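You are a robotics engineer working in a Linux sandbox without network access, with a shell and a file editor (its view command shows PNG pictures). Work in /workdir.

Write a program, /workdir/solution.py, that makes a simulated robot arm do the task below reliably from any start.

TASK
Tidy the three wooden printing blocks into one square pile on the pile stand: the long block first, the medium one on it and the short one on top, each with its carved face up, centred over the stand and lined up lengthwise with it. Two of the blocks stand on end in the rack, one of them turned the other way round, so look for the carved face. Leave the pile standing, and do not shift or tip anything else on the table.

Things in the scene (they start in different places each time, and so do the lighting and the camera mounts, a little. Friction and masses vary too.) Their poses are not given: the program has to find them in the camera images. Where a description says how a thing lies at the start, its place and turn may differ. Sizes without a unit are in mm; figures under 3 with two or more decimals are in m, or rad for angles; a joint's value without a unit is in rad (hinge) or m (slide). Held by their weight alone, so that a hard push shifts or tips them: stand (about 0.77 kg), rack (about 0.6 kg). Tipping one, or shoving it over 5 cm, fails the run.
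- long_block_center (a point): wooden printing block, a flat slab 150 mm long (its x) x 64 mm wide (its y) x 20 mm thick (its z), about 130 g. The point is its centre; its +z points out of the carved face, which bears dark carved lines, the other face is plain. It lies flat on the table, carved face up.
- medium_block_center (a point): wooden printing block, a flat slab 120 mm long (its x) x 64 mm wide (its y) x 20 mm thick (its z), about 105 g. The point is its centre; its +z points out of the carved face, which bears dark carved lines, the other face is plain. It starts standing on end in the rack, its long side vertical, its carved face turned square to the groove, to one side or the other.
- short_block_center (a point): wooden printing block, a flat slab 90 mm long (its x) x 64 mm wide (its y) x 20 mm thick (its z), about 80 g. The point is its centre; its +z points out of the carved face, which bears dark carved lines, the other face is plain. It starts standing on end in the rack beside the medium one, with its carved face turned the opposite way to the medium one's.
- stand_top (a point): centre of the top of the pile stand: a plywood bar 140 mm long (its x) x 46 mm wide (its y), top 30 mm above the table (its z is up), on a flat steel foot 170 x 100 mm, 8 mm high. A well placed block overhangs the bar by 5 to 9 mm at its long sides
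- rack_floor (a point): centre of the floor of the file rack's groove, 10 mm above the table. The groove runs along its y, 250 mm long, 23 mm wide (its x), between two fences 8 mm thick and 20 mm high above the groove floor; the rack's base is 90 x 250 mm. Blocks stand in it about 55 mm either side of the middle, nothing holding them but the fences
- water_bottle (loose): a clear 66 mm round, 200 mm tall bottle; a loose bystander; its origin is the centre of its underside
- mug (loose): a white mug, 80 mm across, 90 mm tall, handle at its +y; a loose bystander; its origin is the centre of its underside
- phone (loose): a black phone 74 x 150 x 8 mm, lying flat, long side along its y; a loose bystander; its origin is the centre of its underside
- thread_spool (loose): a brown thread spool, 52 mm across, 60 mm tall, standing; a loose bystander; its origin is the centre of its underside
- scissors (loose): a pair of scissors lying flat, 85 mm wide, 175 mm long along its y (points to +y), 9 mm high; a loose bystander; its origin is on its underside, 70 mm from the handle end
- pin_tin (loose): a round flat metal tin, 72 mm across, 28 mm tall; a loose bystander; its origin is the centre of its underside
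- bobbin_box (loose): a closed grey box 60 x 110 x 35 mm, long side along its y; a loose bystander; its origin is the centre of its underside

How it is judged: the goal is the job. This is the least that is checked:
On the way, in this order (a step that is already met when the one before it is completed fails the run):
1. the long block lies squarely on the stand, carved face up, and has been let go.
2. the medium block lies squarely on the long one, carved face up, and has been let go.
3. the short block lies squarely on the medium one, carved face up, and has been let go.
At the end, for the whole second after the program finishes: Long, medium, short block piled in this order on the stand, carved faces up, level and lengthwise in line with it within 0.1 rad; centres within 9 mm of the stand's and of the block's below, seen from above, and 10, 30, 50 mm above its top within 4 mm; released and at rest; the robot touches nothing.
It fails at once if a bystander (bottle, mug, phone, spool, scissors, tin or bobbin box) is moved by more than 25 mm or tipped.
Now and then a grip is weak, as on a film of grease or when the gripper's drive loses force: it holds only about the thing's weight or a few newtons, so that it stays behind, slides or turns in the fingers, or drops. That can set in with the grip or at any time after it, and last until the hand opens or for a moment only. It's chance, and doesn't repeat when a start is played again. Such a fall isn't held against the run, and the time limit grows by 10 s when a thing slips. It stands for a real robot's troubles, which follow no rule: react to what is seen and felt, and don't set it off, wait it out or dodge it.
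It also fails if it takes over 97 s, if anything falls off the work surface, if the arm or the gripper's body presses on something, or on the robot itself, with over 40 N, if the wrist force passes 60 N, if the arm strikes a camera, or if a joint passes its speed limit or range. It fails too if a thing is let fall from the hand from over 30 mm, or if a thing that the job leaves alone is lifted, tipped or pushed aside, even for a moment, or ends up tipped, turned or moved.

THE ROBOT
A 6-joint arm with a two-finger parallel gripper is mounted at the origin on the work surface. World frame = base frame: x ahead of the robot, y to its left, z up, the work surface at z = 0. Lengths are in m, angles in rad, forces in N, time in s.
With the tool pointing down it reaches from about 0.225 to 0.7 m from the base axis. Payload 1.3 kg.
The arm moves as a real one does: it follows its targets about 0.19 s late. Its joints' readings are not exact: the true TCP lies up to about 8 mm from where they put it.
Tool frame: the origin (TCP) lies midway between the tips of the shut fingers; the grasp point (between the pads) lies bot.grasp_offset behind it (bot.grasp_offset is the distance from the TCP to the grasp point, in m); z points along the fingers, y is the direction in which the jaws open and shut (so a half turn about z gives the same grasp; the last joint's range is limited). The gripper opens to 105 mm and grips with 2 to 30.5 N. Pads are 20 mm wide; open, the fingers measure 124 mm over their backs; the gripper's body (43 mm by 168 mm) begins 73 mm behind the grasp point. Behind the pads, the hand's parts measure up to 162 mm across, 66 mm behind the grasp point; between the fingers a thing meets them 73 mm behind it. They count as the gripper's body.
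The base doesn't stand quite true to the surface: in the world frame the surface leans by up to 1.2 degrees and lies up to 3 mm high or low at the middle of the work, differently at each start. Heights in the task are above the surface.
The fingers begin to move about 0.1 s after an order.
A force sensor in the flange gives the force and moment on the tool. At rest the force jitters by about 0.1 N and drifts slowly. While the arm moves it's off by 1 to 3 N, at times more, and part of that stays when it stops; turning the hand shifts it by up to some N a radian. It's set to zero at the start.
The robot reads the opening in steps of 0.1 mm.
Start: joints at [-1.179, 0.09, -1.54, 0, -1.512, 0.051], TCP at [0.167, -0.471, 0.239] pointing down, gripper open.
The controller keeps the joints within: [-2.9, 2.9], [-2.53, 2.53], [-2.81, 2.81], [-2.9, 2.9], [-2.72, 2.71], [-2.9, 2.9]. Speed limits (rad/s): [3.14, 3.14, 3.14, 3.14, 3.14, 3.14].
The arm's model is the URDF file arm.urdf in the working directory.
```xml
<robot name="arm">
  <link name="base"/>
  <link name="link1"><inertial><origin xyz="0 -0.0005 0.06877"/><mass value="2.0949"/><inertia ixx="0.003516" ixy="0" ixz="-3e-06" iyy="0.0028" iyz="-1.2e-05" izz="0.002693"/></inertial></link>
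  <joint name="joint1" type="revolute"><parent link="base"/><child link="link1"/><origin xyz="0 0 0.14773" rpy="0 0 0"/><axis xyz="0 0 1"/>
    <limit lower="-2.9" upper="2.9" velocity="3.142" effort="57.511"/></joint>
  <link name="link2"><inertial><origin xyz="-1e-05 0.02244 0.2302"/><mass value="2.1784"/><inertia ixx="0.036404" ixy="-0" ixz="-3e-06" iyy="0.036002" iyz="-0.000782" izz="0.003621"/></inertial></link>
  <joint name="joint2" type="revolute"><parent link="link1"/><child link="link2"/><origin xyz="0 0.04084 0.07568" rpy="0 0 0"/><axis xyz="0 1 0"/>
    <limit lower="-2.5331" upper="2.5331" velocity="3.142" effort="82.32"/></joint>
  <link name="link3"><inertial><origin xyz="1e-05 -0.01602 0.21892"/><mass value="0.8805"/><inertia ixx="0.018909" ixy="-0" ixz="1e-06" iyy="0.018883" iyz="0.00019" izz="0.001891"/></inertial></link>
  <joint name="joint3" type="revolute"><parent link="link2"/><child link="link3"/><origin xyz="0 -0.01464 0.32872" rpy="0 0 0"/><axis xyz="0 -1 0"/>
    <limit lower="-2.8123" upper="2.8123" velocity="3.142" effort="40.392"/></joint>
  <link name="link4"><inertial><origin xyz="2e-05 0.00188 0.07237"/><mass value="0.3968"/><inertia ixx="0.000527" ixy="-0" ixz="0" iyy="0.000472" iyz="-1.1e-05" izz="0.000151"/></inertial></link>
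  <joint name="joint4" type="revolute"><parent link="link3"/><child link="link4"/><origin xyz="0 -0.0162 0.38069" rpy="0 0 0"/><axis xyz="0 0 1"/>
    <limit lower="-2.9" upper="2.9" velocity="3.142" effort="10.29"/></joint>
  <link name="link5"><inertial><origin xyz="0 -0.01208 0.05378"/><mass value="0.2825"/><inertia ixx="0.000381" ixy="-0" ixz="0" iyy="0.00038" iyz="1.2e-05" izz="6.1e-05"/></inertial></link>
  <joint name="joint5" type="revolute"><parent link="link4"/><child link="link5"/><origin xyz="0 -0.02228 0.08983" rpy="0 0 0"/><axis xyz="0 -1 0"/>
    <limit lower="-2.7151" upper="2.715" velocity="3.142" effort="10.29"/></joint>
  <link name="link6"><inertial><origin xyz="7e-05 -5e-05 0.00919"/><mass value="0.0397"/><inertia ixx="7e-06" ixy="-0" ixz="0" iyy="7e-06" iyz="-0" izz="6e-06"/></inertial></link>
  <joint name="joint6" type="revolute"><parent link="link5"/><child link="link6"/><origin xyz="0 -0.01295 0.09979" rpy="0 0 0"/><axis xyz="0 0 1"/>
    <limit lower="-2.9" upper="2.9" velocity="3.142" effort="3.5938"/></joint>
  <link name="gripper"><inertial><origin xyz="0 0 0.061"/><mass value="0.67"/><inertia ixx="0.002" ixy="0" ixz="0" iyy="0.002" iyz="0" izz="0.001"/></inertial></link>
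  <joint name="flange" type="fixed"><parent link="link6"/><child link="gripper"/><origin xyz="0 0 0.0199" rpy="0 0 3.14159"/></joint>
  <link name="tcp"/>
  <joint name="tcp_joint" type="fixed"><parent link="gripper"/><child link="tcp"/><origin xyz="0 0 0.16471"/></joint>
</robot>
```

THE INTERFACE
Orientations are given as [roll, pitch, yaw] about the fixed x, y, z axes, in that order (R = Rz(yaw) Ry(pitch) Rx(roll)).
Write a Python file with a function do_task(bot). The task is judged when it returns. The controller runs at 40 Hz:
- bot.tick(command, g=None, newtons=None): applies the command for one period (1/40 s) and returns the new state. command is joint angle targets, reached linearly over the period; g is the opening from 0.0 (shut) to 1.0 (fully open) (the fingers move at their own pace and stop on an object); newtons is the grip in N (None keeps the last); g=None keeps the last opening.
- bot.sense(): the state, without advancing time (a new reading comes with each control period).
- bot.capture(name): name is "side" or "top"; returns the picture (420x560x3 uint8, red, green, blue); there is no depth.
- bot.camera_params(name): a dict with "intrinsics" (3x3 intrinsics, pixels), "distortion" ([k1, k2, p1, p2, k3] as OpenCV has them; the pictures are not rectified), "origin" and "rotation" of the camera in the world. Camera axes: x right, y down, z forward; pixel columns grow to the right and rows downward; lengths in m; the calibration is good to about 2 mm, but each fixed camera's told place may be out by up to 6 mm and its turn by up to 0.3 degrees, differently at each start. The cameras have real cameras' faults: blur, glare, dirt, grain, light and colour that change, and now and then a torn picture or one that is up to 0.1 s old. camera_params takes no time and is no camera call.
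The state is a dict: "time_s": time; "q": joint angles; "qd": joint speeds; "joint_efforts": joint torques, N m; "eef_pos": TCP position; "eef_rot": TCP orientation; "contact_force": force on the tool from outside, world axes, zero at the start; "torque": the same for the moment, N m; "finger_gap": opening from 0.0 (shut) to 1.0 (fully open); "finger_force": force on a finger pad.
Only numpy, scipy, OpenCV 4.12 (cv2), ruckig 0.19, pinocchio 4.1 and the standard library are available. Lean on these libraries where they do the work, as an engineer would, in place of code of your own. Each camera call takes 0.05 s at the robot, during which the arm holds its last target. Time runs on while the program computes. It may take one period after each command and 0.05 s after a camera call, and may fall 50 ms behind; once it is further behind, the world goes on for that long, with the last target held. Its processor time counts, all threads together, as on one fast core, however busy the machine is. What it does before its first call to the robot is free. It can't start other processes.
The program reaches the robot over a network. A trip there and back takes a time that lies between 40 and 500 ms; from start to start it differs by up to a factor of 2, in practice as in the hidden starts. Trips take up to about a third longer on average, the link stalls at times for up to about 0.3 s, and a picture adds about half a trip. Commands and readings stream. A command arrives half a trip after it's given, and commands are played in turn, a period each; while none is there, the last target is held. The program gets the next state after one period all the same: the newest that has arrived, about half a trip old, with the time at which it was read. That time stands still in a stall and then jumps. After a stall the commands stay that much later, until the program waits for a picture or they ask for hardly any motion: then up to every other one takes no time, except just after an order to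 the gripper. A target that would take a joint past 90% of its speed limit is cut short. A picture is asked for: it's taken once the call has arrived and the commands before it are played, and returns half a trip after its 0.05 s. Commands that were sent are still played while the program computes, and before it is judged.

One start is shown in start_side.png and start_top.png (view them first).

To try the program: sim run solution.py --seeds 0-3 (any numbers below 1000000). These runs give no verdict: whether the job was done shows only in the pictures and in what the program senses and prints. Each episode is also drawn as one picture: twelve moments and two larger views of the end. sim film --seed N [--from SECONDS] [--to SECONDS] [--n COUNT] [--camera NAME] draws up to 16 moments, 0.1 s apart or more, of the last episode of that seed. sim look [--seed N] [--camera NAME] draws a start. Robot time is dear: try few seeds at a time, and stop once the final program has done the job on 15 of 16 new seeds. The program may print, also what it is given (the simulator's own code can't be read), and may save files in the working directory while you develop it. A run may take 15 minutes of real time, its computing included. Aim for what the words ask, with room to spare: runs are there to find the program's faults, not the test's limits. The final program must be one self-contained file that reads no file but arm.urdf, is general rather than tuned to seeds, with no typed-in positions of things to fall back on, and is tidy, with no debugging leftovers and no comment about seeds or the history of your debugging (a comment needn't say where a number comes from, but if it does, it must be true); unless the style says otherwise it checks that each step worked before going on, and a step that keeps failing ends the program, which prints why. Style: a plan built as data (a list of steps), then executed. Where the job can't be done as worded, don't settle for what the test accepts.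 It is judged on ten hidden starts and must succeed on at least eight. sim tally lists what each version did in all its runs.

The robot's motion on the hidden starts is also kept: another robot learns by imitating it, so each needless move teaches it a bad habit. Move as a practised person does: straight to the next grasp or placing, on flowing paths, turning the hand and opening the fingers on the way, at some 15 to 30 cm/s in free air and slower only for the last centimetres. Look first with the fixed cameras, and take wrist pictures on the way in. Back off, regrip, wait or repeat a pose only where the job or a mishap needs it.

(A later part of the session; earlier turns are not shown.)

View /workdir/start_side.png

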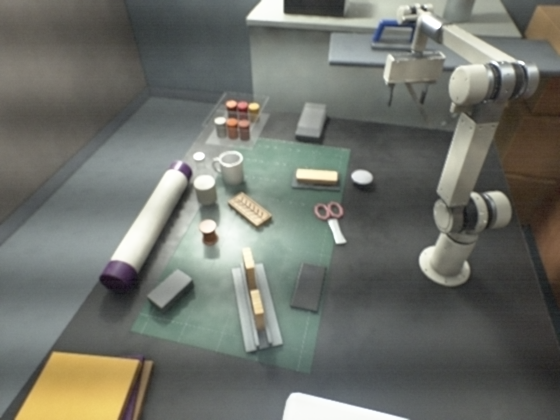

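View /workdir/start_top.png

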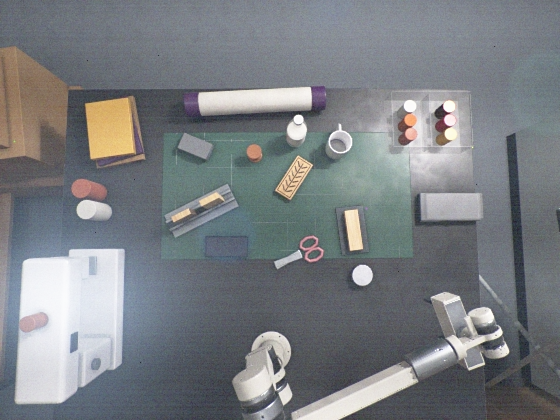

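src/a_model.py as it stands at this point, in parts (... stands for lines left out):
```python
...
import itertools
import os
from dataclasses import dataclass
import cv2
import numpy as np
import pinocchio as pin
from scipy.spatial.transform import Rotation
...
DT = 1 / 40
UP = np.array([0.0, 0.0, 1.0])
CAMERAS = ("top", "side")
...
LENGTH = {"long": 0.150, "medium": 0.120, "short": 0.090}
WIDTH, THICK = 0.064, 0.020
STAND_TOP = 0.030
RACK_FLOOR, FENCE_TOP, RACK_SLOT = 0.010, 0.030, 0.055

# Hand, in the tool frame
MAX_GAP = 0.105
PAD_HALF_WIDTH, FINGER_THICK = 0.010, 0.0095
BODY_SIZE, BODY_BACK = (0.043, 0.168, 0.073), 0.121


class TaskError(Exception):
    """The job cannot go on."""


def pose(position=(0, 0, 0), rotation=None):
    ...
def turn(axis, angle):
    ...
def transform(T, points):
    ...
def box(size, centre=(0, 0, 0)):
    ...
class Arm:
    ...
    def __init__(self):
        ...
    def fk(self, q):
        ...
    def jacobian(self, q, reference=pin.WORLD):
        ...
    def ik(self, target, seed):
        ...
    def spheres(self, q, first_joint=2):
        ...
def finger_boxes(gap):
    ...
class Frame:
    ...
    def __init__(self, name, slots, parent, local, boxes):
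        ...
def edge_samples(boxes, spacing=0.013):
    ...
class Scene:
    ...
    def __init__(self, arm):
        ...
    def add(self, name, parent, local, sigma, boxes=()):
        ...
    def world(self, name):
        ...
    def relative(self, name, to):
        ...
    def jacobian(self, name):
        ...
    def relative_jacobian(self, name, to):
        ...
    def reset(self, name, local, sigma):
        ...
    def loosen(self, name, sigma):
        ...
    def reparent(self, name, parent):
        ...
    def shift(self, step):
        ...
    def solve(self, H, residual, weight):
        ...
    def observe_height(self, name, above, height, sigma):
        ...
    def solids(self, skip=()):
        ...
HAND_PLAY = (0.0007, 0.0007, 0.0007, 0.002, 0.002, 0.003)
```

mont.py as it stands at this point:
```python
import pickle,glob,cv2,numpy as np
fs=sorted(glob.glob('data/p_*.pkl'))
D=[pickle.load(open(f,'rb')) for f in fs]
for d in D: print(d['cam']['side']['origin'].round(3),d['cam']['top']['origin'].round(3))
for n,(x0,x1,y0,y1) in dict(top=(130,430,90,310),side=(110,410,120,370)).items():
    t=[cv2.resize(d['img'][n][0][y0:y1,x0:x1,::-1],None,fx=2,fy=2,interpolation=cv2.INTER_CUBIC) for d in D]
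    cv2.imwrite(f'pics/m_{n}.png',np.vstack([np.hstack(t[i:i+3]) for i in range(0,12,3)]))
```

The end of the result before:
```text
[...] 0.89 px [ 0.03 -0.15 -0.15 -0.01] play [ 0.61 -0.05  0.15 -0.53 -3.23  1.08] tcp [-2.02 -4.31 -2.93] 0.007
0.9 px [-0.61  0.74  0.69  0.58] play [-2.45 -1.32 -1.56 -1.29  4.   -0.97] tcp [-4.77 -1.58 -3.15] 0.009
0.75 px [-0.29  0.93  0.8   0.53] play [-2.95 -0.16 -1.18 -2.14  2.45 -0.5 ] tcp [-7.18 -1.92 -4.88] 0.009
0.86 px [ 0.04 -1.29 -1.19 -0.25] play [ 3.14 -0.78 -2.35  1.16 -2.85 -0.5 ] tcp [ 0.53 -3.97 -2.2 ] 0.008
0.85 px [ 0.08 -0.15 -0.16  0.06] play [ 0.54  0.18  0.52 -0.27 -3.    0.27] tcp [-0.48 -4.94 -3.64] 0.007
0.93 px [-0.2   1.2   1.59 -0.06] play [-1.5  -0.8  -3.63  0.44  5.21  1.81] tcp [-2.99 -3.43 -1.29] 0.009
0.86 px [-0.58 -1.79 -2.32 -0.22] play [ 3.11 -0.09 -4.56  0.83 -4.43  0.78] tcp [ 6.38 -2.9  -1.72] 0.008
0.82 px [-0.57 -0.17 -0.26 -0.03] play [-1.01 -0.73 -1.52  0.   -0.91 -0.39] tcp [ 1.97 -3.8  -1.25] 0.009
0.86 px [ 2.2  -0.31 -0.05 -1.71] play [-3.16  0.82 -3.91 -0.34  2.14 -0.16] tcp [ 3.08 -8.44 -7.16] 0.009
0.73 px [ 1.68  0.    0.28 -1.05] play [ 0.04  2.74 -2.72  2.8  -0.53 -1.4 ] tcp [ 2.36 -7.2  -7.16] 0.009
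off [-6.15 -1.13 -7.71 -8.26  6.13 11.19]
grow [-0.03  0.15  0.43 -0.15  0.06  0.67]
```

```bash
cd /workdir; sed -i 's/(0.043, 0.168, 0.073), 0.121/(0.043, 0.168, 0.074), 0.1275/' src/a_model.py; OMP_NUM_THREADS=1 python3 t_hand.py
```

View /workdir/pics/h1_side.png

```text
0.89 px [1.55 2.23 1.85 0.26] play [ 0.    0.12 -0.1  -0.05 -0.36  0.48] tcp [-3.34 -0.21  0.24] 0.02
0.72 px [ 0.23  0.25 -0.02 -0.02] play [ 0.08  0.01 -0.13 -0.23 -0.31  0.5 ] tcp [-3.54 -1.98  0.11] 0.017
0.83 px [ 0.05 -0.14 -0.24 -0.09] play [ 0.23 -0.13 -0.02 -0.29 -0.52  0.74] tcp [-2.53 -3.41 -0.23] 0.014
0.89 px [-0.32  0.12 -0.05  0.05] play [-0.1  -0.21 -0.09 -0.19  0.27 -0.82] tcp [-1.94 -2.56 -0.77] 0.014
0.82 px [-0.04  0.35  0.25  0.05] play [-0.53 -0.05 -0.42  0.09  0.87 -1.38] tcp [-2.92 -1.22 -1.  ] 0.016
0.84 px [ 0.13 -0.17 -0.09 -0.03] play [ 0.37  0.07 -0.13 -0.02 -0.54  0.24] tcp [-2.35 -3.23  0.9 ] 0.008
0.88 px [ 0.14 -0.16 -0.21 -0.15] play [ 0.33  0.   -0.05 -0.08 -0.57  1.45] tcp [-0.9  -4.58 -0.39] 0.008
0.93 px [-0.02  0.31  0.42  0.  ] play [-0.21  0.12 -0.47  0.28  0.53 -0.28] tcp [ 0.89 -3.37  0.02] 0.016
0.87 px [-0.11 -0.41 -0.59 -0.1 ] play [ 0.42  0.08 -0.65  0.53 -0.58  0.68] tcp [ 1.92 -4.11  0.41] 0.016
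0.87 px [ 0.14  0.02  0.06 -0.13] play [0.07 0.14 0.07 0.25 0.26 0.22] tcp [ 1.18 -5.03 -0.45] 0.017
0.89 px [ 0.26 -0.32 -0.44 -0.27] play [-0.23  0.27 -0.28 -0.12  0.39  0.01] tcp [ 1.48 -3.44 -3.37] 0.02
0.85 px [ 0.07  0.02  0.13 -0.19] play [-0.08  0.03 -0.28  0.28  0.12 -0.66] tcp [ 1.15 -3.34 -2.78] 0.015
off [-5.4  -0.09 -1.67 -8.29 -1.35  7.41]
0.92 px [-0.11  0.01  0.02  0.05] play [-0.23 -0.13 -0.02 -0.92 -1.93  1.01] tcp [-5.12 -0.6  -0.48] 0.014
0.78 px [ 0.09  0.1   0.11 -0.11] play [-0.03  0.27 -0.48 -1.24 -1.62  1.18] tcp [-4.18 -3.6  -0.01] 0.015
0.81 px [-0.01 -0.03 -0.02 -0.02] play [ 0.16 -0.07 -0.09 -0.86 -2.1   2.18] tcp [-2.18 -4.25 -0.42] 0.017
0.87 px [-0.17  0.03 -0.    0.05] play [-0.05 -0.5  -0.3  -0.    0.7  -1.71] tcp [-2.01 -2.99 -0.94] 0.014
0.83 px [-0.1   0.24  0.21  0.03] play [-0.46 -0.23 -0.74  0.6   2.22 -3.49] tcp [-3.89 -1.77 -1.48] 0.014
0.85 px [ 0.1  -0.15 -0.12  0.08] play [ 0.82  0.29  0.28 -0.07 -1.34  0.37] tcp [-2.77 -4.41 -0.24] 0.012
0.9 px [-0.03 -0.1  -0.11  0.01] play [ 0.32 -0.15  0.03 -0.81 -1.61  3.35] tcp [-0.79 -4.81 -0.49] 0.012
0.93 px [-0.05  0.32  0.4  -0.11] play [-0.31 -0.07 -1.05  1.12  3.34 -0.66] tcp [ 0.57 -3.87  0.2 ] 0.014
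0.9 px [-0.19 -0.24 -0.34 -0.05] play [ 0.19 -0.2  -0.89  2.1  -0.61  1.21] tcp [ 2.05 -4.24  0.59] 0.013
0.86 px [ 0.07  0.08  0.12 -0.01] play [0.05 0.29 0.2  0.68 2.   0.57] tcp [ 1.3  -5.35 -0.58] 0.009
0.89 px [ 0.15 -0.28 -0.39 -0.23] play [-0.2   0.63 -0.3  -1.54  1.07 -0.19] tcp [ 1.66 -3.61 -3.32] 0.009
0.86 px [ 0.29 -0.    0.11 -0.37] play [-0.01  0.31 -0.74  1.17  0.17 -1.59] tcp [ 1.03 -4.05 -3.1 ] 0.01
off [-5.42 -0.34 -1.72 -9.56 -1.93  8.3 ]
grow [ 0.01  0.13  0.17 -0.04  0.13  0.27]
0.85 px [ 2.11  1.54  1.84 -1.14] play [ 0.04  0.14 -0.16  0.27 -0.32  0.01] tcp [-2.   -0.67  1.68] 0.01
0.63 px [-0.    0.18 -0.04  0.31] play [-0.02  0.    0.16  0.14  0.03  0.18] tcp [-0.84 -1.26  1.09] 0.008
0.89 px [ 0.24 -0.38 -0.36  0.08] play [ 0.22 -0.05  0.21 -0.17 -0.04  0.46] tcp [ 0.3  -2.02  1.17] 0.008
0.89 px [-0.08 -0.26 -0.17 -0.2 ] play [ 0.14  0.02 -0.12 -0.01  0.31 -0.39] tcp [ 0.93 -2.07  2.62] 0.009
0.86 px [-0.06  0.23  0.16  0.05] play [-0.48 -0.17 -0.3  -0.17  0.99 -0.68] tcp [-0.5  -2.64  2.65] 0.009
0.94 px [ 0.17 -0.24 -0.18 -0.26] play [ 0.4   0.13 -0.58  0.18 -0.67 -0.29] tcp [ 0.48 -2.49  2.4 ] 0.008
0.86 px [ 0.16 -0.45 -0.54 -0.04] play [ 0.72  0.01  0.11  0.   -0.75  0.56] tcp [ 1.68 -2.63  1.16] 0.008
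0.91 px [ 0.42 -0.2  -0.38 -0.27] play [0.2  0.39 0.2  0.23 0.17 0.14] tcp [ 2.06 -2.6   1.7 ] 0.01
0.93 px [-0.11 -0.57 -0.62 -0.39] play [ 0.39  0.23 -0.86  0.46 -0.59  0.36] tcp [ 2.66 -3.39  1.63] 0.009
0.92 px [ 0.18 -0.33 -0.38 -0.27] play [ 0.46 -0.48 -0.11 -0.46 -0.79  0.39] tcp [ 2.7  -4.03  1.32] 0.009
0.9 px [ 0.62 -0.34 -0.43  0.65] play [-0.86  0.45  0.25  0.49  0.66  0.87] tcp [ 3.28 -3.74 -2.35] 0.01
0.85 px [ 0.04 -0.34 -0.46  0.28] play [ 0.49  0.26  0.37  0.08 -0.39  0.42] tcp [ 3.52 -3.53 -2.44] 0.01
off [-7.81 -3.71 -4.41 -5.32  5.38 -0.57]
0.87 px [ 0.14 -0.08 -0.07 -0.25] play [ 0.19 -0.31 -0.86  0.26 -1.69 -0.74] tcp [-4.65 -1.9   0.71] 0.01
0.63 px [-0.04  0.1   0.07  0.19] play [-0.21  0.25  0.71  1.06  0.49  0.39] tcp [-3.42 -4.36 -0.62] 0.009
0.91 px [0.04 0.06 0.06 0.17] play [-0.2   0.2   0.78 -0.13  1.32  0.95] tcp [-1.26 -4.72 -0.91] 0.008
0.91 px [-0.09  0.13  0.15 -0.17] play [ 0.03 -0.2  -1.14 -0.31  2.28 -0.48] tcp [-1.42 -3.73  1.06] 0.009
0.83 px [-0.09  0.16  0.15 -0.09] play [-0.08 -0.36 -0.97  0.08  3.23 -1.65] tcp [-3.69 -3.82  0.62] 0.01
0.92 px [-0.06 -0.24 -0.21 -0.05] play [ 0.42 -0.33 -0.56 -0.15 -1.51 -1.45] tcp [-1.63 -4.34  0.3 ] 0.009
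0.93 px [ 0.06 -0.09 -0.11  0.21] play [ 0.31  0.12  0.9  -0.32 -0.02  0.52] tcp [ 0.52 -4.73 -1.11] 0.008
0.89 px [ 0.17  0.11  0.16 -0.25] play [-0.14  0.5  -0.52 -0.48  2.07  0.4 ] tcp [ 1.34 -3.77  0.69] 0.01
0.93 px [-0.21 -0.23 -0.25 -0.43] play [-0.61 -0.05 -1.4   0.62 -0.41  0.37] tcp [ 2.59 -4.04  1.25] 0.008
0.91 px [-0.06 -0.1  -0.13 -0.18] play [ 0.07 -0.28 -0.6  -0.33 -2.03  0.43] tcp [ 2.7  -4.44  0.77] 0.009
0.91 px [ 0.35 -0.14 -0.19  0.38] play [-1.27  0.4   0.21  0.85 -0.08  2.  ] tcp [ 3.31 -4.1  -3.19] 0.01
0.83 px [ 0.07 -0.25 -0.38  0.55] play [ 0.55  0.89  0.78  0.34 -0.36  0.73] tcp [ 3.47 -3.45 -3.15] 0.01
off [-7.89 -4.93 -5.5  -4.98  6.07 -0.65]
grow [-0.02  0.09  0.42  0.02  0.14  0.42]
0.88 px [0.06 1.71 1.03 1.69] play [-0.05  0.07  0.02 -0.18 -0.26  0.48] tcp [-2.95  0.72 -1.58] 0.01
0.82 px [ 0.13  0.02 -0.17  0.23] play [ 0.13 -0.1   0.11 -0.11 -0.42  0.54] tcp [-3.59 -0.58 -1.63] 0.008
0.94 px [ 0.26 -0.22 -0.17 -0.03] play [ 0.28 -0.09  0.08 -0.21 -0.67  0.59] tcp [-3.56 -2.54 -1.75] 0.008
0.9 px [-0.26 -0.31 -0.14  0.02] play [-0.03 -0.23 -0.04 -0.43  0.4  -0.26] tcp [-2.46 -2.25 -1.95] 0.009
0.8 px [ 0.01  0.41  0.24 -0.02] play [-0.5  -0.13 -0.46 -0.4   0.95 -0.21] tcp [-3.33 -0.96 -2.07] 0.009
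0.94 px [ 0.09 -0.15 -0.1  -0.03] play [ 0.31  0.13 -0.16  0.37 -0.4   0.17] tcp [-2.74 -2.6  -0.35] 0.008
0.87 px [ 0.23 -0.15 -0.13 -0.13] play [ 0.31  0.19  0.06  0.15 -0.72  0.26] tcp [-1.54 -4.05 -2.05] 0.007
0.94 px [-0.2  -0.07  0.42 -0.19] play [ 0.1   0.33 -0.62  0.66  0.48  0.12] tcp [ 0.66 -3.93 -1.11] 0.01
0.9 px [ 0.14 -0.47 -0.54 -0.32] play [ 0.41  0.44 -0.58  0.82 -0.69  0.51] tcp [ 1.73 -4.57 -0.8 ] 0.009
0.84 px [ 0.15 -0.15 -0.13 -0.15] play [ 0.34 -0.12 -0.01  0.03 -0.56  0.06] tcp [ 1.19 -5.1  -1.61] 0.009
0.89 px [ 0.61 -0.32 -0.24 -0.5 ] play [-0.39  0.22 -0.74 -0.    0.5   0.16] tcp [ 2.45 -4.23 -3.59] 0.009
0.83 px [ 0.19  0.06  0.15 -0.02] play [-0.14  0.24 -0.18  0.29  0.12 -0.03] tcp [ 2.05 -3.66 -3.68] 0.01
off [-7.29  0.11 -4.29 -4.95  1.39  7.62]
0.9 px [-0.06  0.05  0.06  0.03] play [-0.12  0.03 -0.02 -1.4  -2.27  0.81] tcp [-5.29 -0.7  -1.95] 0.009
0.84 px [ 0.04 -0.01 -0.02  0.13] play [ 0.28  0.12  0.7  -0.16 -2.07  0.71] tcp [-4.36 -3.51 -2.58] 0.008
0.92 px [0.   0.01 0.01 0.11] play [ 0.06  0.01  0.48 -0.66 -2.36  1.21] tcp [-2.79 -4.14 -2.37] 0.008
0.9 px [-0.21  0.02 -0.    0.08] play [-0.1  -0.66 -0.41 -1.63  1.95 -0.78] tcp [-2.56 -2.98 -2.15] 0.009
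0.8 px [-0.15  0.25  0.21  0.01] play [-0.4  -0.5  -1.02 -0.86  4.39 -2.1 ] tcp [-4.63 -1.98 -2.15] 0.01
0.94 px [-0.06 -0.18 -0.17  0.09] play [ 0.6  -0.23  0.01  1.16 -0.9  -0.09] tcp [-3.05 -3.67 -1.4 ] 0.009
0.89 px [ 0.13 -0.04 -0.04  0.12] play [ 0.21  0.31  0.78 -0.37 -2.26  1.09] tcp [-1.1  -4.94 -2.66] 0.008
0.93 px [-0.27  0.21  0.3  -0.21] play [ 0.54 -0.34 -1.46  2.18  2.61  0.89] tcp [ 0.44 -3.93 -0.47] 0.01
0.9 px [-0.02 -0.2  -0.23 -0.22] play [ 0.05  0.22 -0.73  1.41 -1.39  1.05] tcp [ 1.86 -4.71 -0.7 ] 0.009
0.82 px [-0.1  -0.07 -0.09 -0.03] play [-0.1  -0.2  -0.32  0.7  -1.37  0.15] tcp [ 1.5  -4.85 -1.28] 0.009
0.89 px [ 0.43 -0.21 -0.19 -0.43] play [-0.56  0.48 -0.87 -0.76  0.71  0.3 ] tcp [ 2.61 -4.57 -3.61] 0.009
0.82 px [ 0.31  0.04  0.09 -0.04] play [-0.11  0.7  -0.31  0.38  0.09  0.03] tcp [ 2.02 -4.1  -3.97] 0.009
off [-7.51 -0.69 -4.65 -5.23  1.5   8.18]
grow [-0.05  0.11  0.3  -0.03  0.15  0.25]
```

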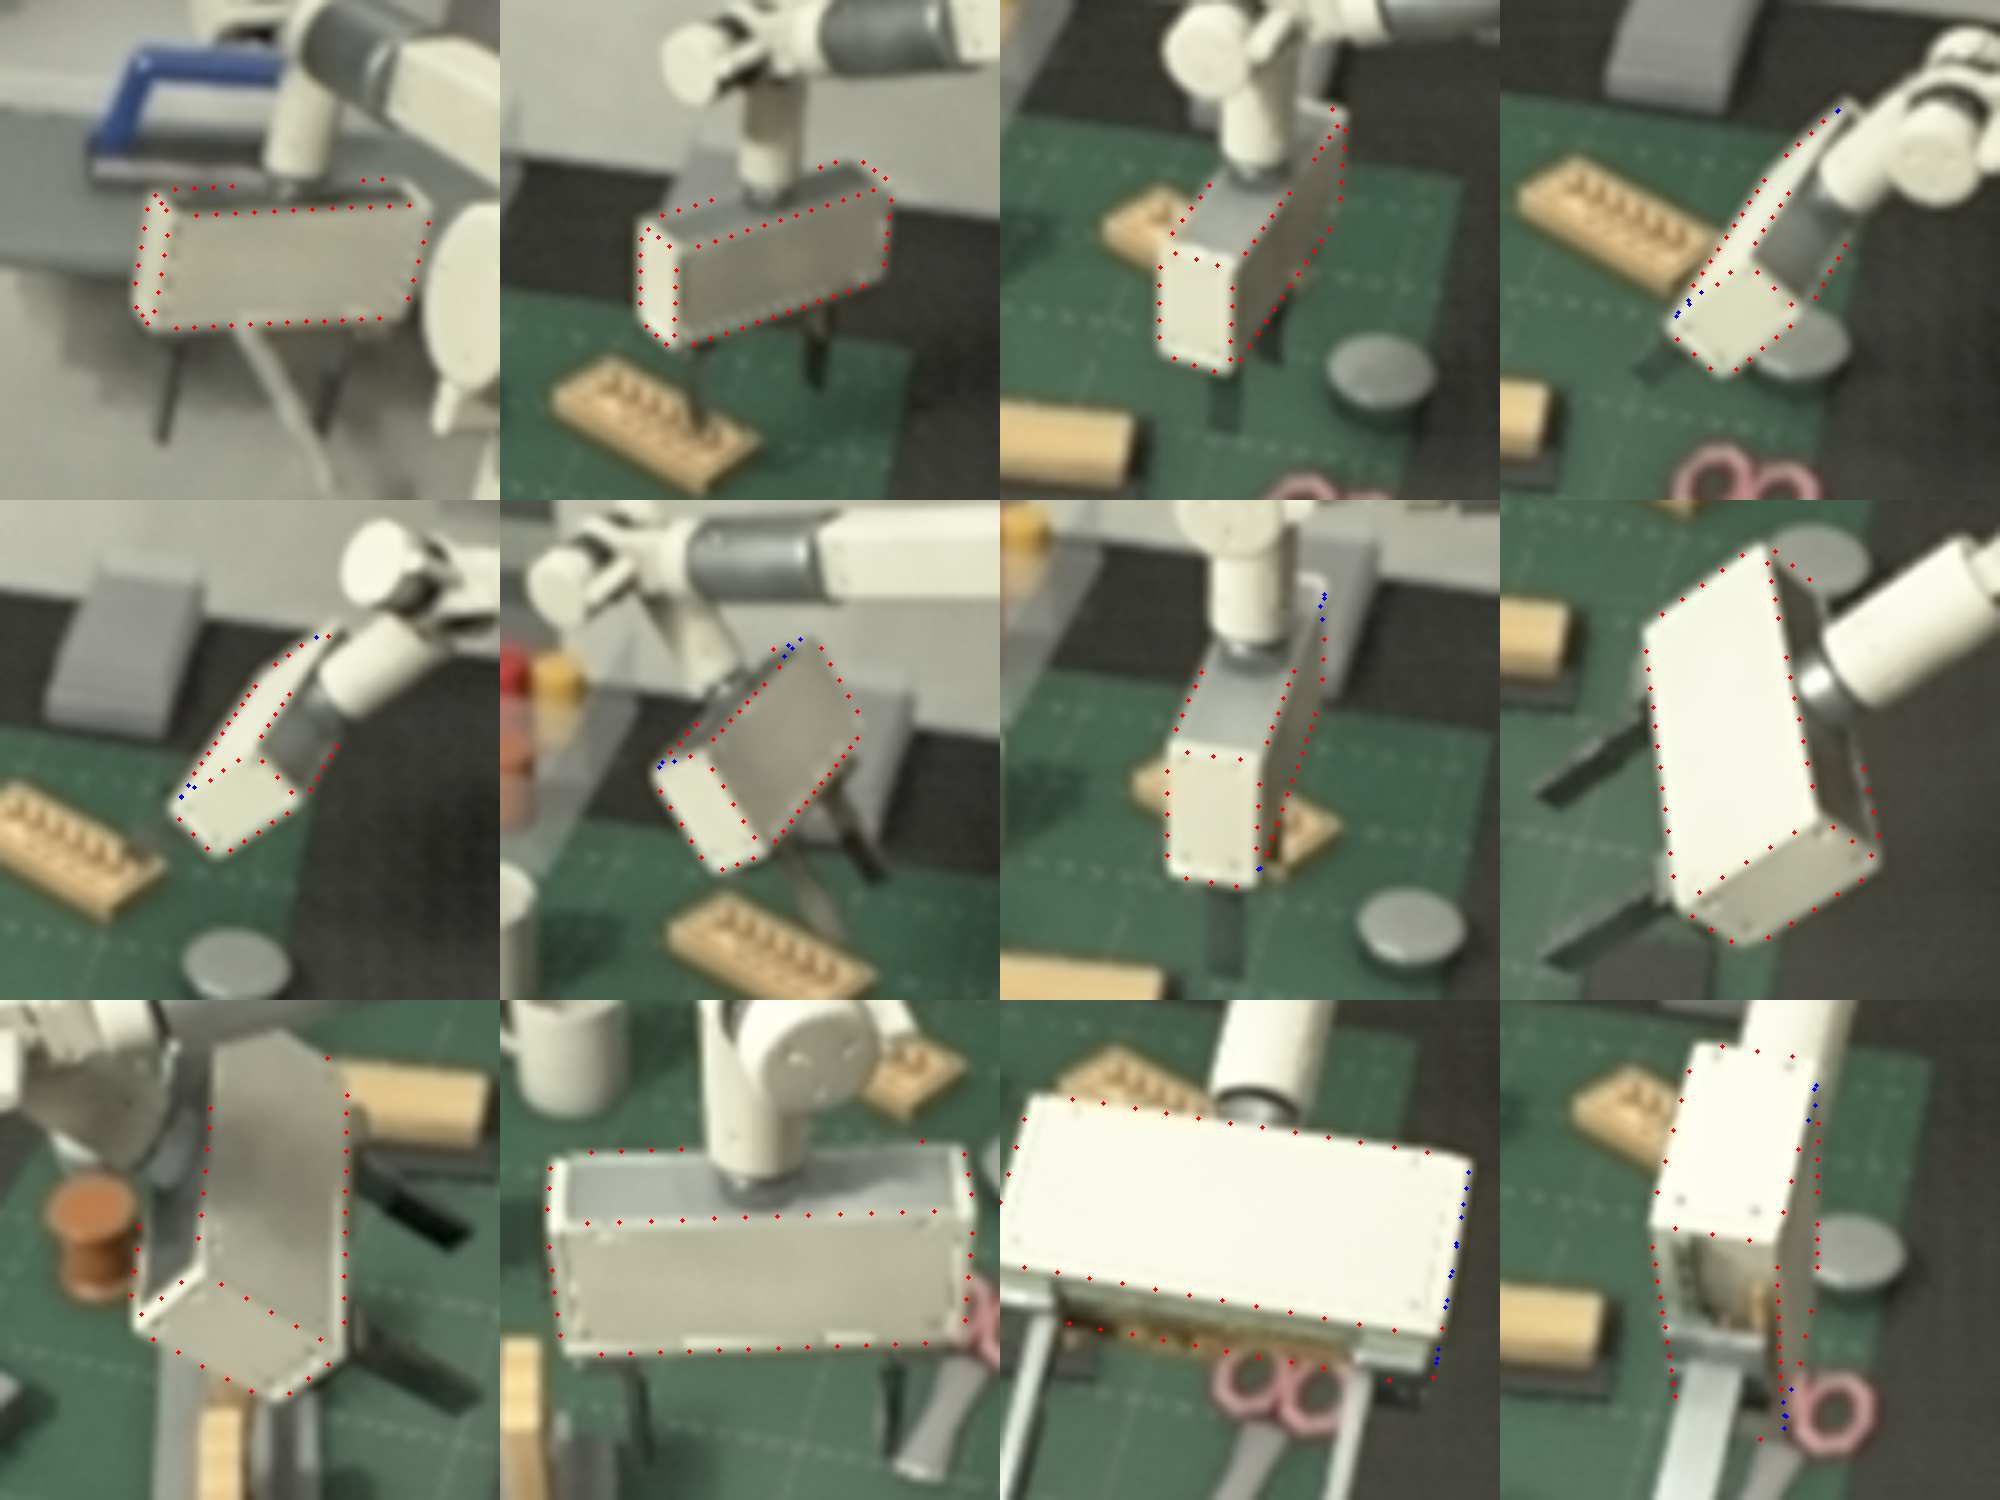

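```bash
cd /workdir; sed -i 's/(0.043, 0.168, 0.074), 0.1275/(0.043, 0.168, 0.0745), 0.1278/' src/a_model.py
cat > src/c_find.py <<'E'


# Upright bystanders: radius, height, and the heights and radii at which they show their colour.
BYSTANDERS = {"bottle": (0.033, 0.200, [(0.05, 0.033), (0.08, 0.033), (0.195, 0.016)]),
              "mug": (0.040, 0.090, [(0.03, 0.040), (0.06, 0.040), (0.085, 0.040)]),
              "spool": (0.026, 0.060, [(0.058, 0.026)]),
              "tin": (0.036, 0.028, [(0.027, 0.036)])}


def find_bystanders(scene, cameras, images):
    """Enter the round bystanders as obstacles; the others are too low to be in the way."""
    table = scene.world("table")
    x, y = np.mgrid[-0.30:0.28:0.008, -0.5:0.5:0.008].reshape(2, -1)
    ground = transform(table, np.column_stack([x, y, 0 * x]))
    taken = [(scene.world(name).translation[:2], 0.07) for name in ("stand", *LENGTH)]
    for name, (radius, height, levels) in BYSTANDERS.items():
        scores = []
        for camera in cameras:
            image = images[camera.name]
            feature = image[..., 0] - image[..., 1] if name == "spool" else image[..., 0] + image[..., 2]
            feature = cv2.blur(feature, (3, 3))
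            aside = np.cross(ground - camera.origin, UP)
            aside /= np.linalg.norm(aside, axis=1, keepdims=True)
            contrast = []
            for z, r in levels:
                offsets = np.array([-r - 0.01, -0.55 * r, 0, 0.55 * r, r + 0.01])[:, None, None]
                values = camera.colours(feature, ground + z * UP + offsets * aside)
                contrast.append(values[1:4].min(0) - (values[0] + values[4]) / 2)
            scores.append(np.sqrt(np.maximum(contrast, 0)).mean(0))
        score = scores[0] * scores[1]
        for centre, r in taken:
            score[np.linalg.norm(ground[:, :2] - centre, axis=1) < r + 0.5 * radius] = 0
        centre = ground[score.argmax(), :2]
        taken.append((centre, radius + 0.015))
        handle = 0.02 if name == "mug" else 0.0
        scene.cylinders.append((*centre, radius + handle, height))


def block_boxes(name):
    return [box((LENGTH[name], WIDTH, THICK))]


def in_rack(name, slot, facing):
    """A block standing in the groove, its x up and its carved face towards facing times the rack's x."""
    rotation = np.column_stack([UP, (0, -facing, 0), (facing, 0, 0)])
    return pose((0, slot, RACK_FLOOR + LENGTH[name] / 2), rotation)


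def outline_fit(scene, cameras, images, names):
    """How well the edges of these things, shifted a little, lie on edges in the pictures."""
    total = []
    for camera in cameras:
        edges = Edges(camera, images[camera.name], names)
        across = np.mgrid[-5:5.1:1, -5:5.1:1].reshape(2, -1).T @ edges.normal.T
        index = np.rint((across - REACH[0]) * 2).astype(int)
        total.append(edges.evidence()[np.arange(len(edges.owners)), index].mean(1).max() if len(index.T) else 0)
    return np.mean(total)


def survey(scene, cameras, images):
    """Find everything in the first pictures and enter it in the scene."""
    top, image = cameras[0], images["top"]
    lying = (0.004, 0.004, 0.0002, 0.002, 0.002, 0.06)
    wood = woodness(image) + 0.25 * image[..., 0]
    bars = find_rectangles(top, wood, STAND_TOP, 0.140, 0.046)
    slabs = find_rectangles(top, cv2.dilate(wood, np.ones((2, 2))), THICK, LENGTH["long"], WIDTH)
    pairs = [(a + b, bar, slab) for a, bar in bars for b, slab in slabs
             if np.linalg.norm(bar.translation - slab.translation) > 0.07]
    _, bar, slab = max(pairs, key=lambda p: p[0])
    scene.add("stand", "table", bar, lying,
              [box((0.140, 0.046, 0.022), (0, 0, 0.019)), box((0.170, 0.100, 0.008), (0, 0, 0.004))])
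    scene.add("long", "table", slab * pose((0, 0, THICK / 2)), lying, block_boxes("long"))

    base = find_rectangles(top, -greenness(image), RACK_FLOOR, 0.250, 0.090, count=6)
    base = [(s, T * pose(rotation=turn("z", np.pi / 2))) for s, T in base]

    def wood_in_slots(T):
        points = np.mgrid[-0.005:0.006:0.005, -0.02:0.021:0.01, 0.095:0.096].reshape(3, -1).T
        at = [np.mean(top.colours(woodness(image), transform(scene.world("table") * T, points + (x, y, 0))))
              for y in (-RACK_SLOT, RACK_SLOT) for x in (0, -0.035, 0.035)]
        return min(at[0] - max(at[1:3]), at[3] - max(at[4:]))

    _, base = max(base, key=lambda c: c[0] + wood_in_slots(c[1]))
    rack = scene.add("rack", "table", base, lying, [box((0.090, 0.250, RACK_FLOOR), (0, 0, RACK_FLOOR / 2))])
    rack.plain_boxes = [box((0.008, 0.250, 0.020), (side * 0.0155, 0, 0.020)) for side in (-1, 1)]
    standing = (0.0003, 0.005, 0.001, 0.015, 0.004, 0.002)
    for name in ("medium", "short"):
        scene.add(name, "rack", in_rack(name, 0, 1), standing, block_boxes(name))

    def arrange(order):
        for name, slot in (("medium", order * RACK_SLOT), ("short", -order * RACK_SLOT)):
            scene.frames[name].local = in_rack(name, slot, 1)
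        return outline_fit(scene, cameras, images, ["medium", "short"])

    arrange(max((-1, 1), key=arrange))
    fit = track(scene, cameras, images, ["hand", "stand", "rack", *LENGTH], rounds=4)
    if carving_evidence(scene, cameras, images) > 0:
        turn_over(scene, "short")
    else:
        turn_over(scene, "medium")
    find_bystanders(scene, cameras, images)
    return fit


def turn_over(scene, name):
    """Take the other face of a block to be the carved one."""
    frame = scene.frames[name]
    frame.local = frame.local * pose(rotation=turn("x", np.pi))
    sign = np.ones(len(scene.cov))
    sign[frame.slots] = (1, -1, -1, 1, -1, -1)
    scene.cov *= np.outer(sign, sign)


def carving_evidence(scene, cameras, images):
    """Positive if the medium block's +z is carved and the short one's is plain, negative if the reverse.

    Both cameras see the standing blocks' faces nearly edge-on, where the carving shows as a darker,
    speckled strip. The two blocks face opposite ways, so their strips are compared with each other.
    """
    solids, spheres = scene.solids(), scene.arm.spheres(scene.q + scene.offset)
    total = 0.0
    for camera in cameras:
        grey = images[camera.name][..., :2].mean(2)
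        strips = []
        for name in ("medium", "short"):
            T, half = scene.world(name), LENGTH[name] / 2
            side = np.sign(T.actInv(camera.origin)[2])
            x, y = np.meshgrid(np.linspace(-half + 0.035, half - 0.02, 7), np.linspace(-0.024, 0.024, 17), indexing="ij")
            points = transform(T, np.dstack([x, y, np.full_like(x, side * THICK / 2)]))
            seen = camera.sees(points.reshape(-1, 3), None, solids, spheres).reshape(x.shape)
            values = camera.colours(grey, points)
            ripple = values - cv2.GaussianBlur(values, (9, 1), 2, borderType=cv2.BORDER_REFLECT)
            corners = camera.project(points[[0, 0, -1, -1], [0, -1, -1, 0]]).astype(np.float32)
            area = cv2.contourArea(corners) * seen.mean()
            if seen.sum() > 20:
                strips.append((side, area, np.log(values[seen].mean()), np.log(ripple[seen].std() / values[seen].mean() + 0.01)))
        if len(strips) == 2 and strips[0][0] == strips[1][0]:
            (side, area_m, light_m, rough_m), (_, area_s, light_s, rough_s) = strips
            DBG.append((camera.name, side, area_m, area_s, light_s - light_m, rough_m - rough_s))
            weight = np.sqrt(min(area_m, area_s)) * (1.0 if camera.name == "top" else 0.5)
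            total += side * weight * (2 * (light_s - light_m) + rough_m - rough_s)
    return total
DBG=[]
E
cat > t_find.py <<'E'
import pickle,glob,sys,time
src=''.join(open(f).read() for f in sorted(glob.glob('src/[abc]_*.py')));exec(src)
np.set_printoptions(precision=2,suppress=True,linewidth=170)
def overlay(cam,img,z=2.5):
    sc=cam.scene;e=Edges(cam,img,list(sc.frames));x0,x1,y0,y1=dict(top=(150,410,100,290),side=(130,390,130,370))[cam.name]
    im=cv2.resize(img.clip(0,255).astype(np.uint8)[y0:y1,x0:x1,::-1],None,fx=z,fy=z,interpolation=cv2.INTER_CUBIC)
    P=lambda p:tuple(((p-(x0,y0)+.5)*z).astype(int))
    for p in e.pixels:cv2.circle(im,P(p),1,(0,0,255),-1)
    for x,y,r,h in sc.cylinders:cv2.line(im,P(cam.project(np.array([x,y,0]))),P(cam.project(np.array([x,y,h]))),(255,0,0),2)
    return im
if __name__=='__main__':
  arm=Arm();T={n:[] for n in CAMERAS}
  for k,f in enumerate(sorted(glob.glob('data/p_*.pkl'))):
    d=pickle.load(open(f,'rb'));sc=Scene(arm);cams=[Camera(n,d['cam'][n],sc) for n in CAMERAS];sc.q=d['s']['q']
    t=time.time();ims={n:prepare(d['img'][n][:3]) for n in CAMERAS};DBG.clear()
    fit=survey(sc,cams,ims);t=time.time()-t
    yaw=lambda n:np.degrees((np.arctan2(*sc.world(n).rotation[1::-1,0])+np.pi/2)%np.pi-np.pi/2).round()
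    print(k,round(t,2),np.array(list(fit.values())),'stand',sc.world('stand').translation[:2],yaw('stand'),'rack',sc.world('rack').translation[:2],yaw('rack'),'slots',[sc.frames[n].local.translation[:2]*1e3 for n in('medium','short')],'med n',sc.world('medium').rotation[0,2].round(1))
    print('    ',[(a[0],np.array(a[1:])) for a in DBG],np.array(sc.cylinders)[:2,:2].ravel(),pin.log3(sc.world('table').rotation)*57)
    for c in cams:T[c.name].append(overlay(c,ims[c.name]))
  for n in CAMERAS:
    for j in range(0,len(T[n])-11,12):cv2.imwrite(f'pics/f{j//12}_{n}.png',np.vstack([np.hstack(T[n][i:i+3]) for i in range(j,j+12,3)]))
E
OMP_NUM_THREADS=1 python3 t_find.py
```

View /workdir/pics/f0_top.png

```text
0 0.67 [0.91 0.91 0.91 0.8  0.68 0.7 ] stand [ 0.52 -0.17] -25.0 rack [0.54 0.16] 27.0 slots [array([ 0.22, 53.3 ]), array([  0.29, -55.57])] med n 0.9
     [('top', array([ 1.  , 55.04, 28.78, -0.2 , -0.81])), ('side', array([-1.  , 24.21, 16.25,  0.05, -0.18]))] [ 0.33 -0.22  0.71 -0.2 ] [ 0.41 -0.08 -0.  ]
1 0.53 [0.86 0.84 0.9  0.87 0.89 0.82] stand [ 0.53 -0.15] -19.0 rack [0.49 0.13] 24.0 slots [array([-0.76, 57.87]), array([ -0.19, -56.54])] med n 0.9
     [('top', array([ 1.  , 36.91, 19.31, -0.08, -1.21])), ('side', array([-1.  , 30.26, 20.35,  0.16,  0.35]))] [ 0.7  -0.09  0.36 -0.26] [-0.12  0.49 -0.  ]
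2 0.51 [0.86 0.76 0.92 0.83 0.9  0.83] stand [ 0.54 -0.05] -11.0 rack [0.51 0.19] 6.0 slots [array([  0.35, -53.7 ]), array([ 0.44, 53.08])] med n 1.0
     [('top', array([ 1.  , 34.06, 17.43, -0.24, -0.69])), ('side', array([ 1.  , 64.08, 27.16, -0.19, -0.38]))] [ 0.71  0.    0.41 -0.2 ] [ 0.43 -0.28 -0.  ]
3 0.51 [0.85 0.75 0.87 0.78 0.83 0.67] stand [ 0.57 -0.11] 7.0 rack [0.56 0.2 ] 19.0 slots [array([ 0.25, 56.85]), array([  0.23, -59.08])] med n 0.9
     [('top', array([ 1.  , 54.63, 28.33, -0.28, -0.71])), ('side', array([ 1.  , 28.62, 18.66, -0.12, -0.34]))] [ 0.35 -0.22  0.69 -0.25] [ 0.04 -0.69  0.  ]
4 0.55 [0.89 0.7  0.91 0.72 0.88 0.86] stand [ 0.63 -0.11] -24.0 rack [0.59 0.21] 15.0 slots [array([ -0.45, -57.28]), array([-0.36, 51.61])] med n 1.0
     [('top', array([ 1.  , 58.79, 30.81, -0.39, -1.27])), ('side', array([ 1.  , 60.64, 25.49, -0.45, -0.41]))] [ 0.31 -0.16  0.67 -0.27] [-0.52  0.32  0.  ]
5 0.54 [0.78 0.85 0.92 0.98 0.85 0.8 ] stand [ 0.47 -0.35] -15.0 rack [0.59 0.2 ] 15.0 slots [array([ 0.05, 52.44]), array([  0.13, -53.72])] med n 1.0
     [('top', array([ 1.  , 60.81, 31.62, -0.14, -0.89])), ('side', array([ 1.  , 50.34, 33.1 , -0.2 , -0.64]))] [ 0.31 -0.25  0.71 -0.22] [ 0.54 -0.12  0.  ]
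6 0.52 [0.81 0.75 0.91 0.75 0.78 0.82] stand [ 0.53 -0.3 ] -16.0 rack [0.59 0.18] 10.0 slots [array([ 0.19, 56.76]), array([  0.33, -56.2 ])] med n 1.0
     [('top', array([ 1.  , 59.88, 30.64, -0.36, -1.39])), ('side', array([ 1.  , 72.09, 47.33, -0.22, -0.45]))] [ 0.34 -0.23  0.33  0.49] [ 0.53 -0.52  0.  ]
7 0.54 [0.84 0.73 0.85 0.72 0.8  0.91] stand [ 0.51 -0.08] -15.0 rack [0.54 0.23] 26.0 slots [array([ 0.06, 58.07]), array([  0.12, -57.77])] med n 0.9
     [('top', array([ 1.  , 54.62, 28.25, -0.2 , -1.14])), ('side', array([-1.  ,  4.97,  3.05,  0.04, -0.21]))] [ 0.37 -0.18  0.71  0.25] [-0.08  0.33  0.  ]
8 0.54 [0.73 0.8  0.9  0.77 0.93 0.92] stand [ 0.5 -0.1] -17.0 rack [0.47 0.16] 14.0 slots [array([-0.64, 58.65]), array([  0.05, -52.96])] med n 1.0
     [('top', array([ 1.  , 24.54, 13.03, -0.34, -0.8 ])), ('side', array([-1.  ,  1.34,  0.49,  0.06, -0.25]))] [ 0.34 -0.24  0.71 -0.27] [-0.08  0.17 -0.  ]
9 0.63 [0.85 0.65 0.92 0.87 0.83 0.66] stand [ 0.45 -0.34] 3.0 rack [0.47 0.15] 3.0 slots [array([ -0.06, -56.41]), array([-0.43, 51.08])] med n 1.0
     [('top', array([ 1.  , 21.82, 11.11, -0.15, -0.82])), ('side', array([ 1.  , 47.38, 20.48, -0.21, -0.4 ]))] [ 0.29 -0.2   0.32  0.49] [-0.4   0.39  0.  ]
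10 0.65 [0.87 0.76 0.92 0.73 0.86 0.83] stand [ 0.5  -0.41] 4.0 rack [0.53 0.16] 8.0 slots [array([ -0.42, -53.8 ]), array([-0.12, 55.45])] med n 1.0
     [('top', array([ 1.  , 30.47, 15.83, -0.31, -0.67])), ('side', array([ 1.  , 43.86, 18.52, -0.36, -0.38]))] [ 0.29 -0.18  0.71 -0.24] [0.17 0.45 0.  ]
11 0.64 [0.87 0.7  0.9  0.91 0.81 0.82] stand [ 0.54 -0.09] -25.0 rack [0.57 0.19] 22.0 slots [array([  0.25, -55.17]), array([-0.11, 57.24])] med n 0.9
     [('top', array([ 1.  , 59.34, 30.62, -0.02, -1.25])), ('side', array([ 1.  , 12.68,  5.53, -0.08, -0.22]))] [ 0.7  -0.26  0.71 -0.49] [-0.26 -0.11 -0.  ]
```

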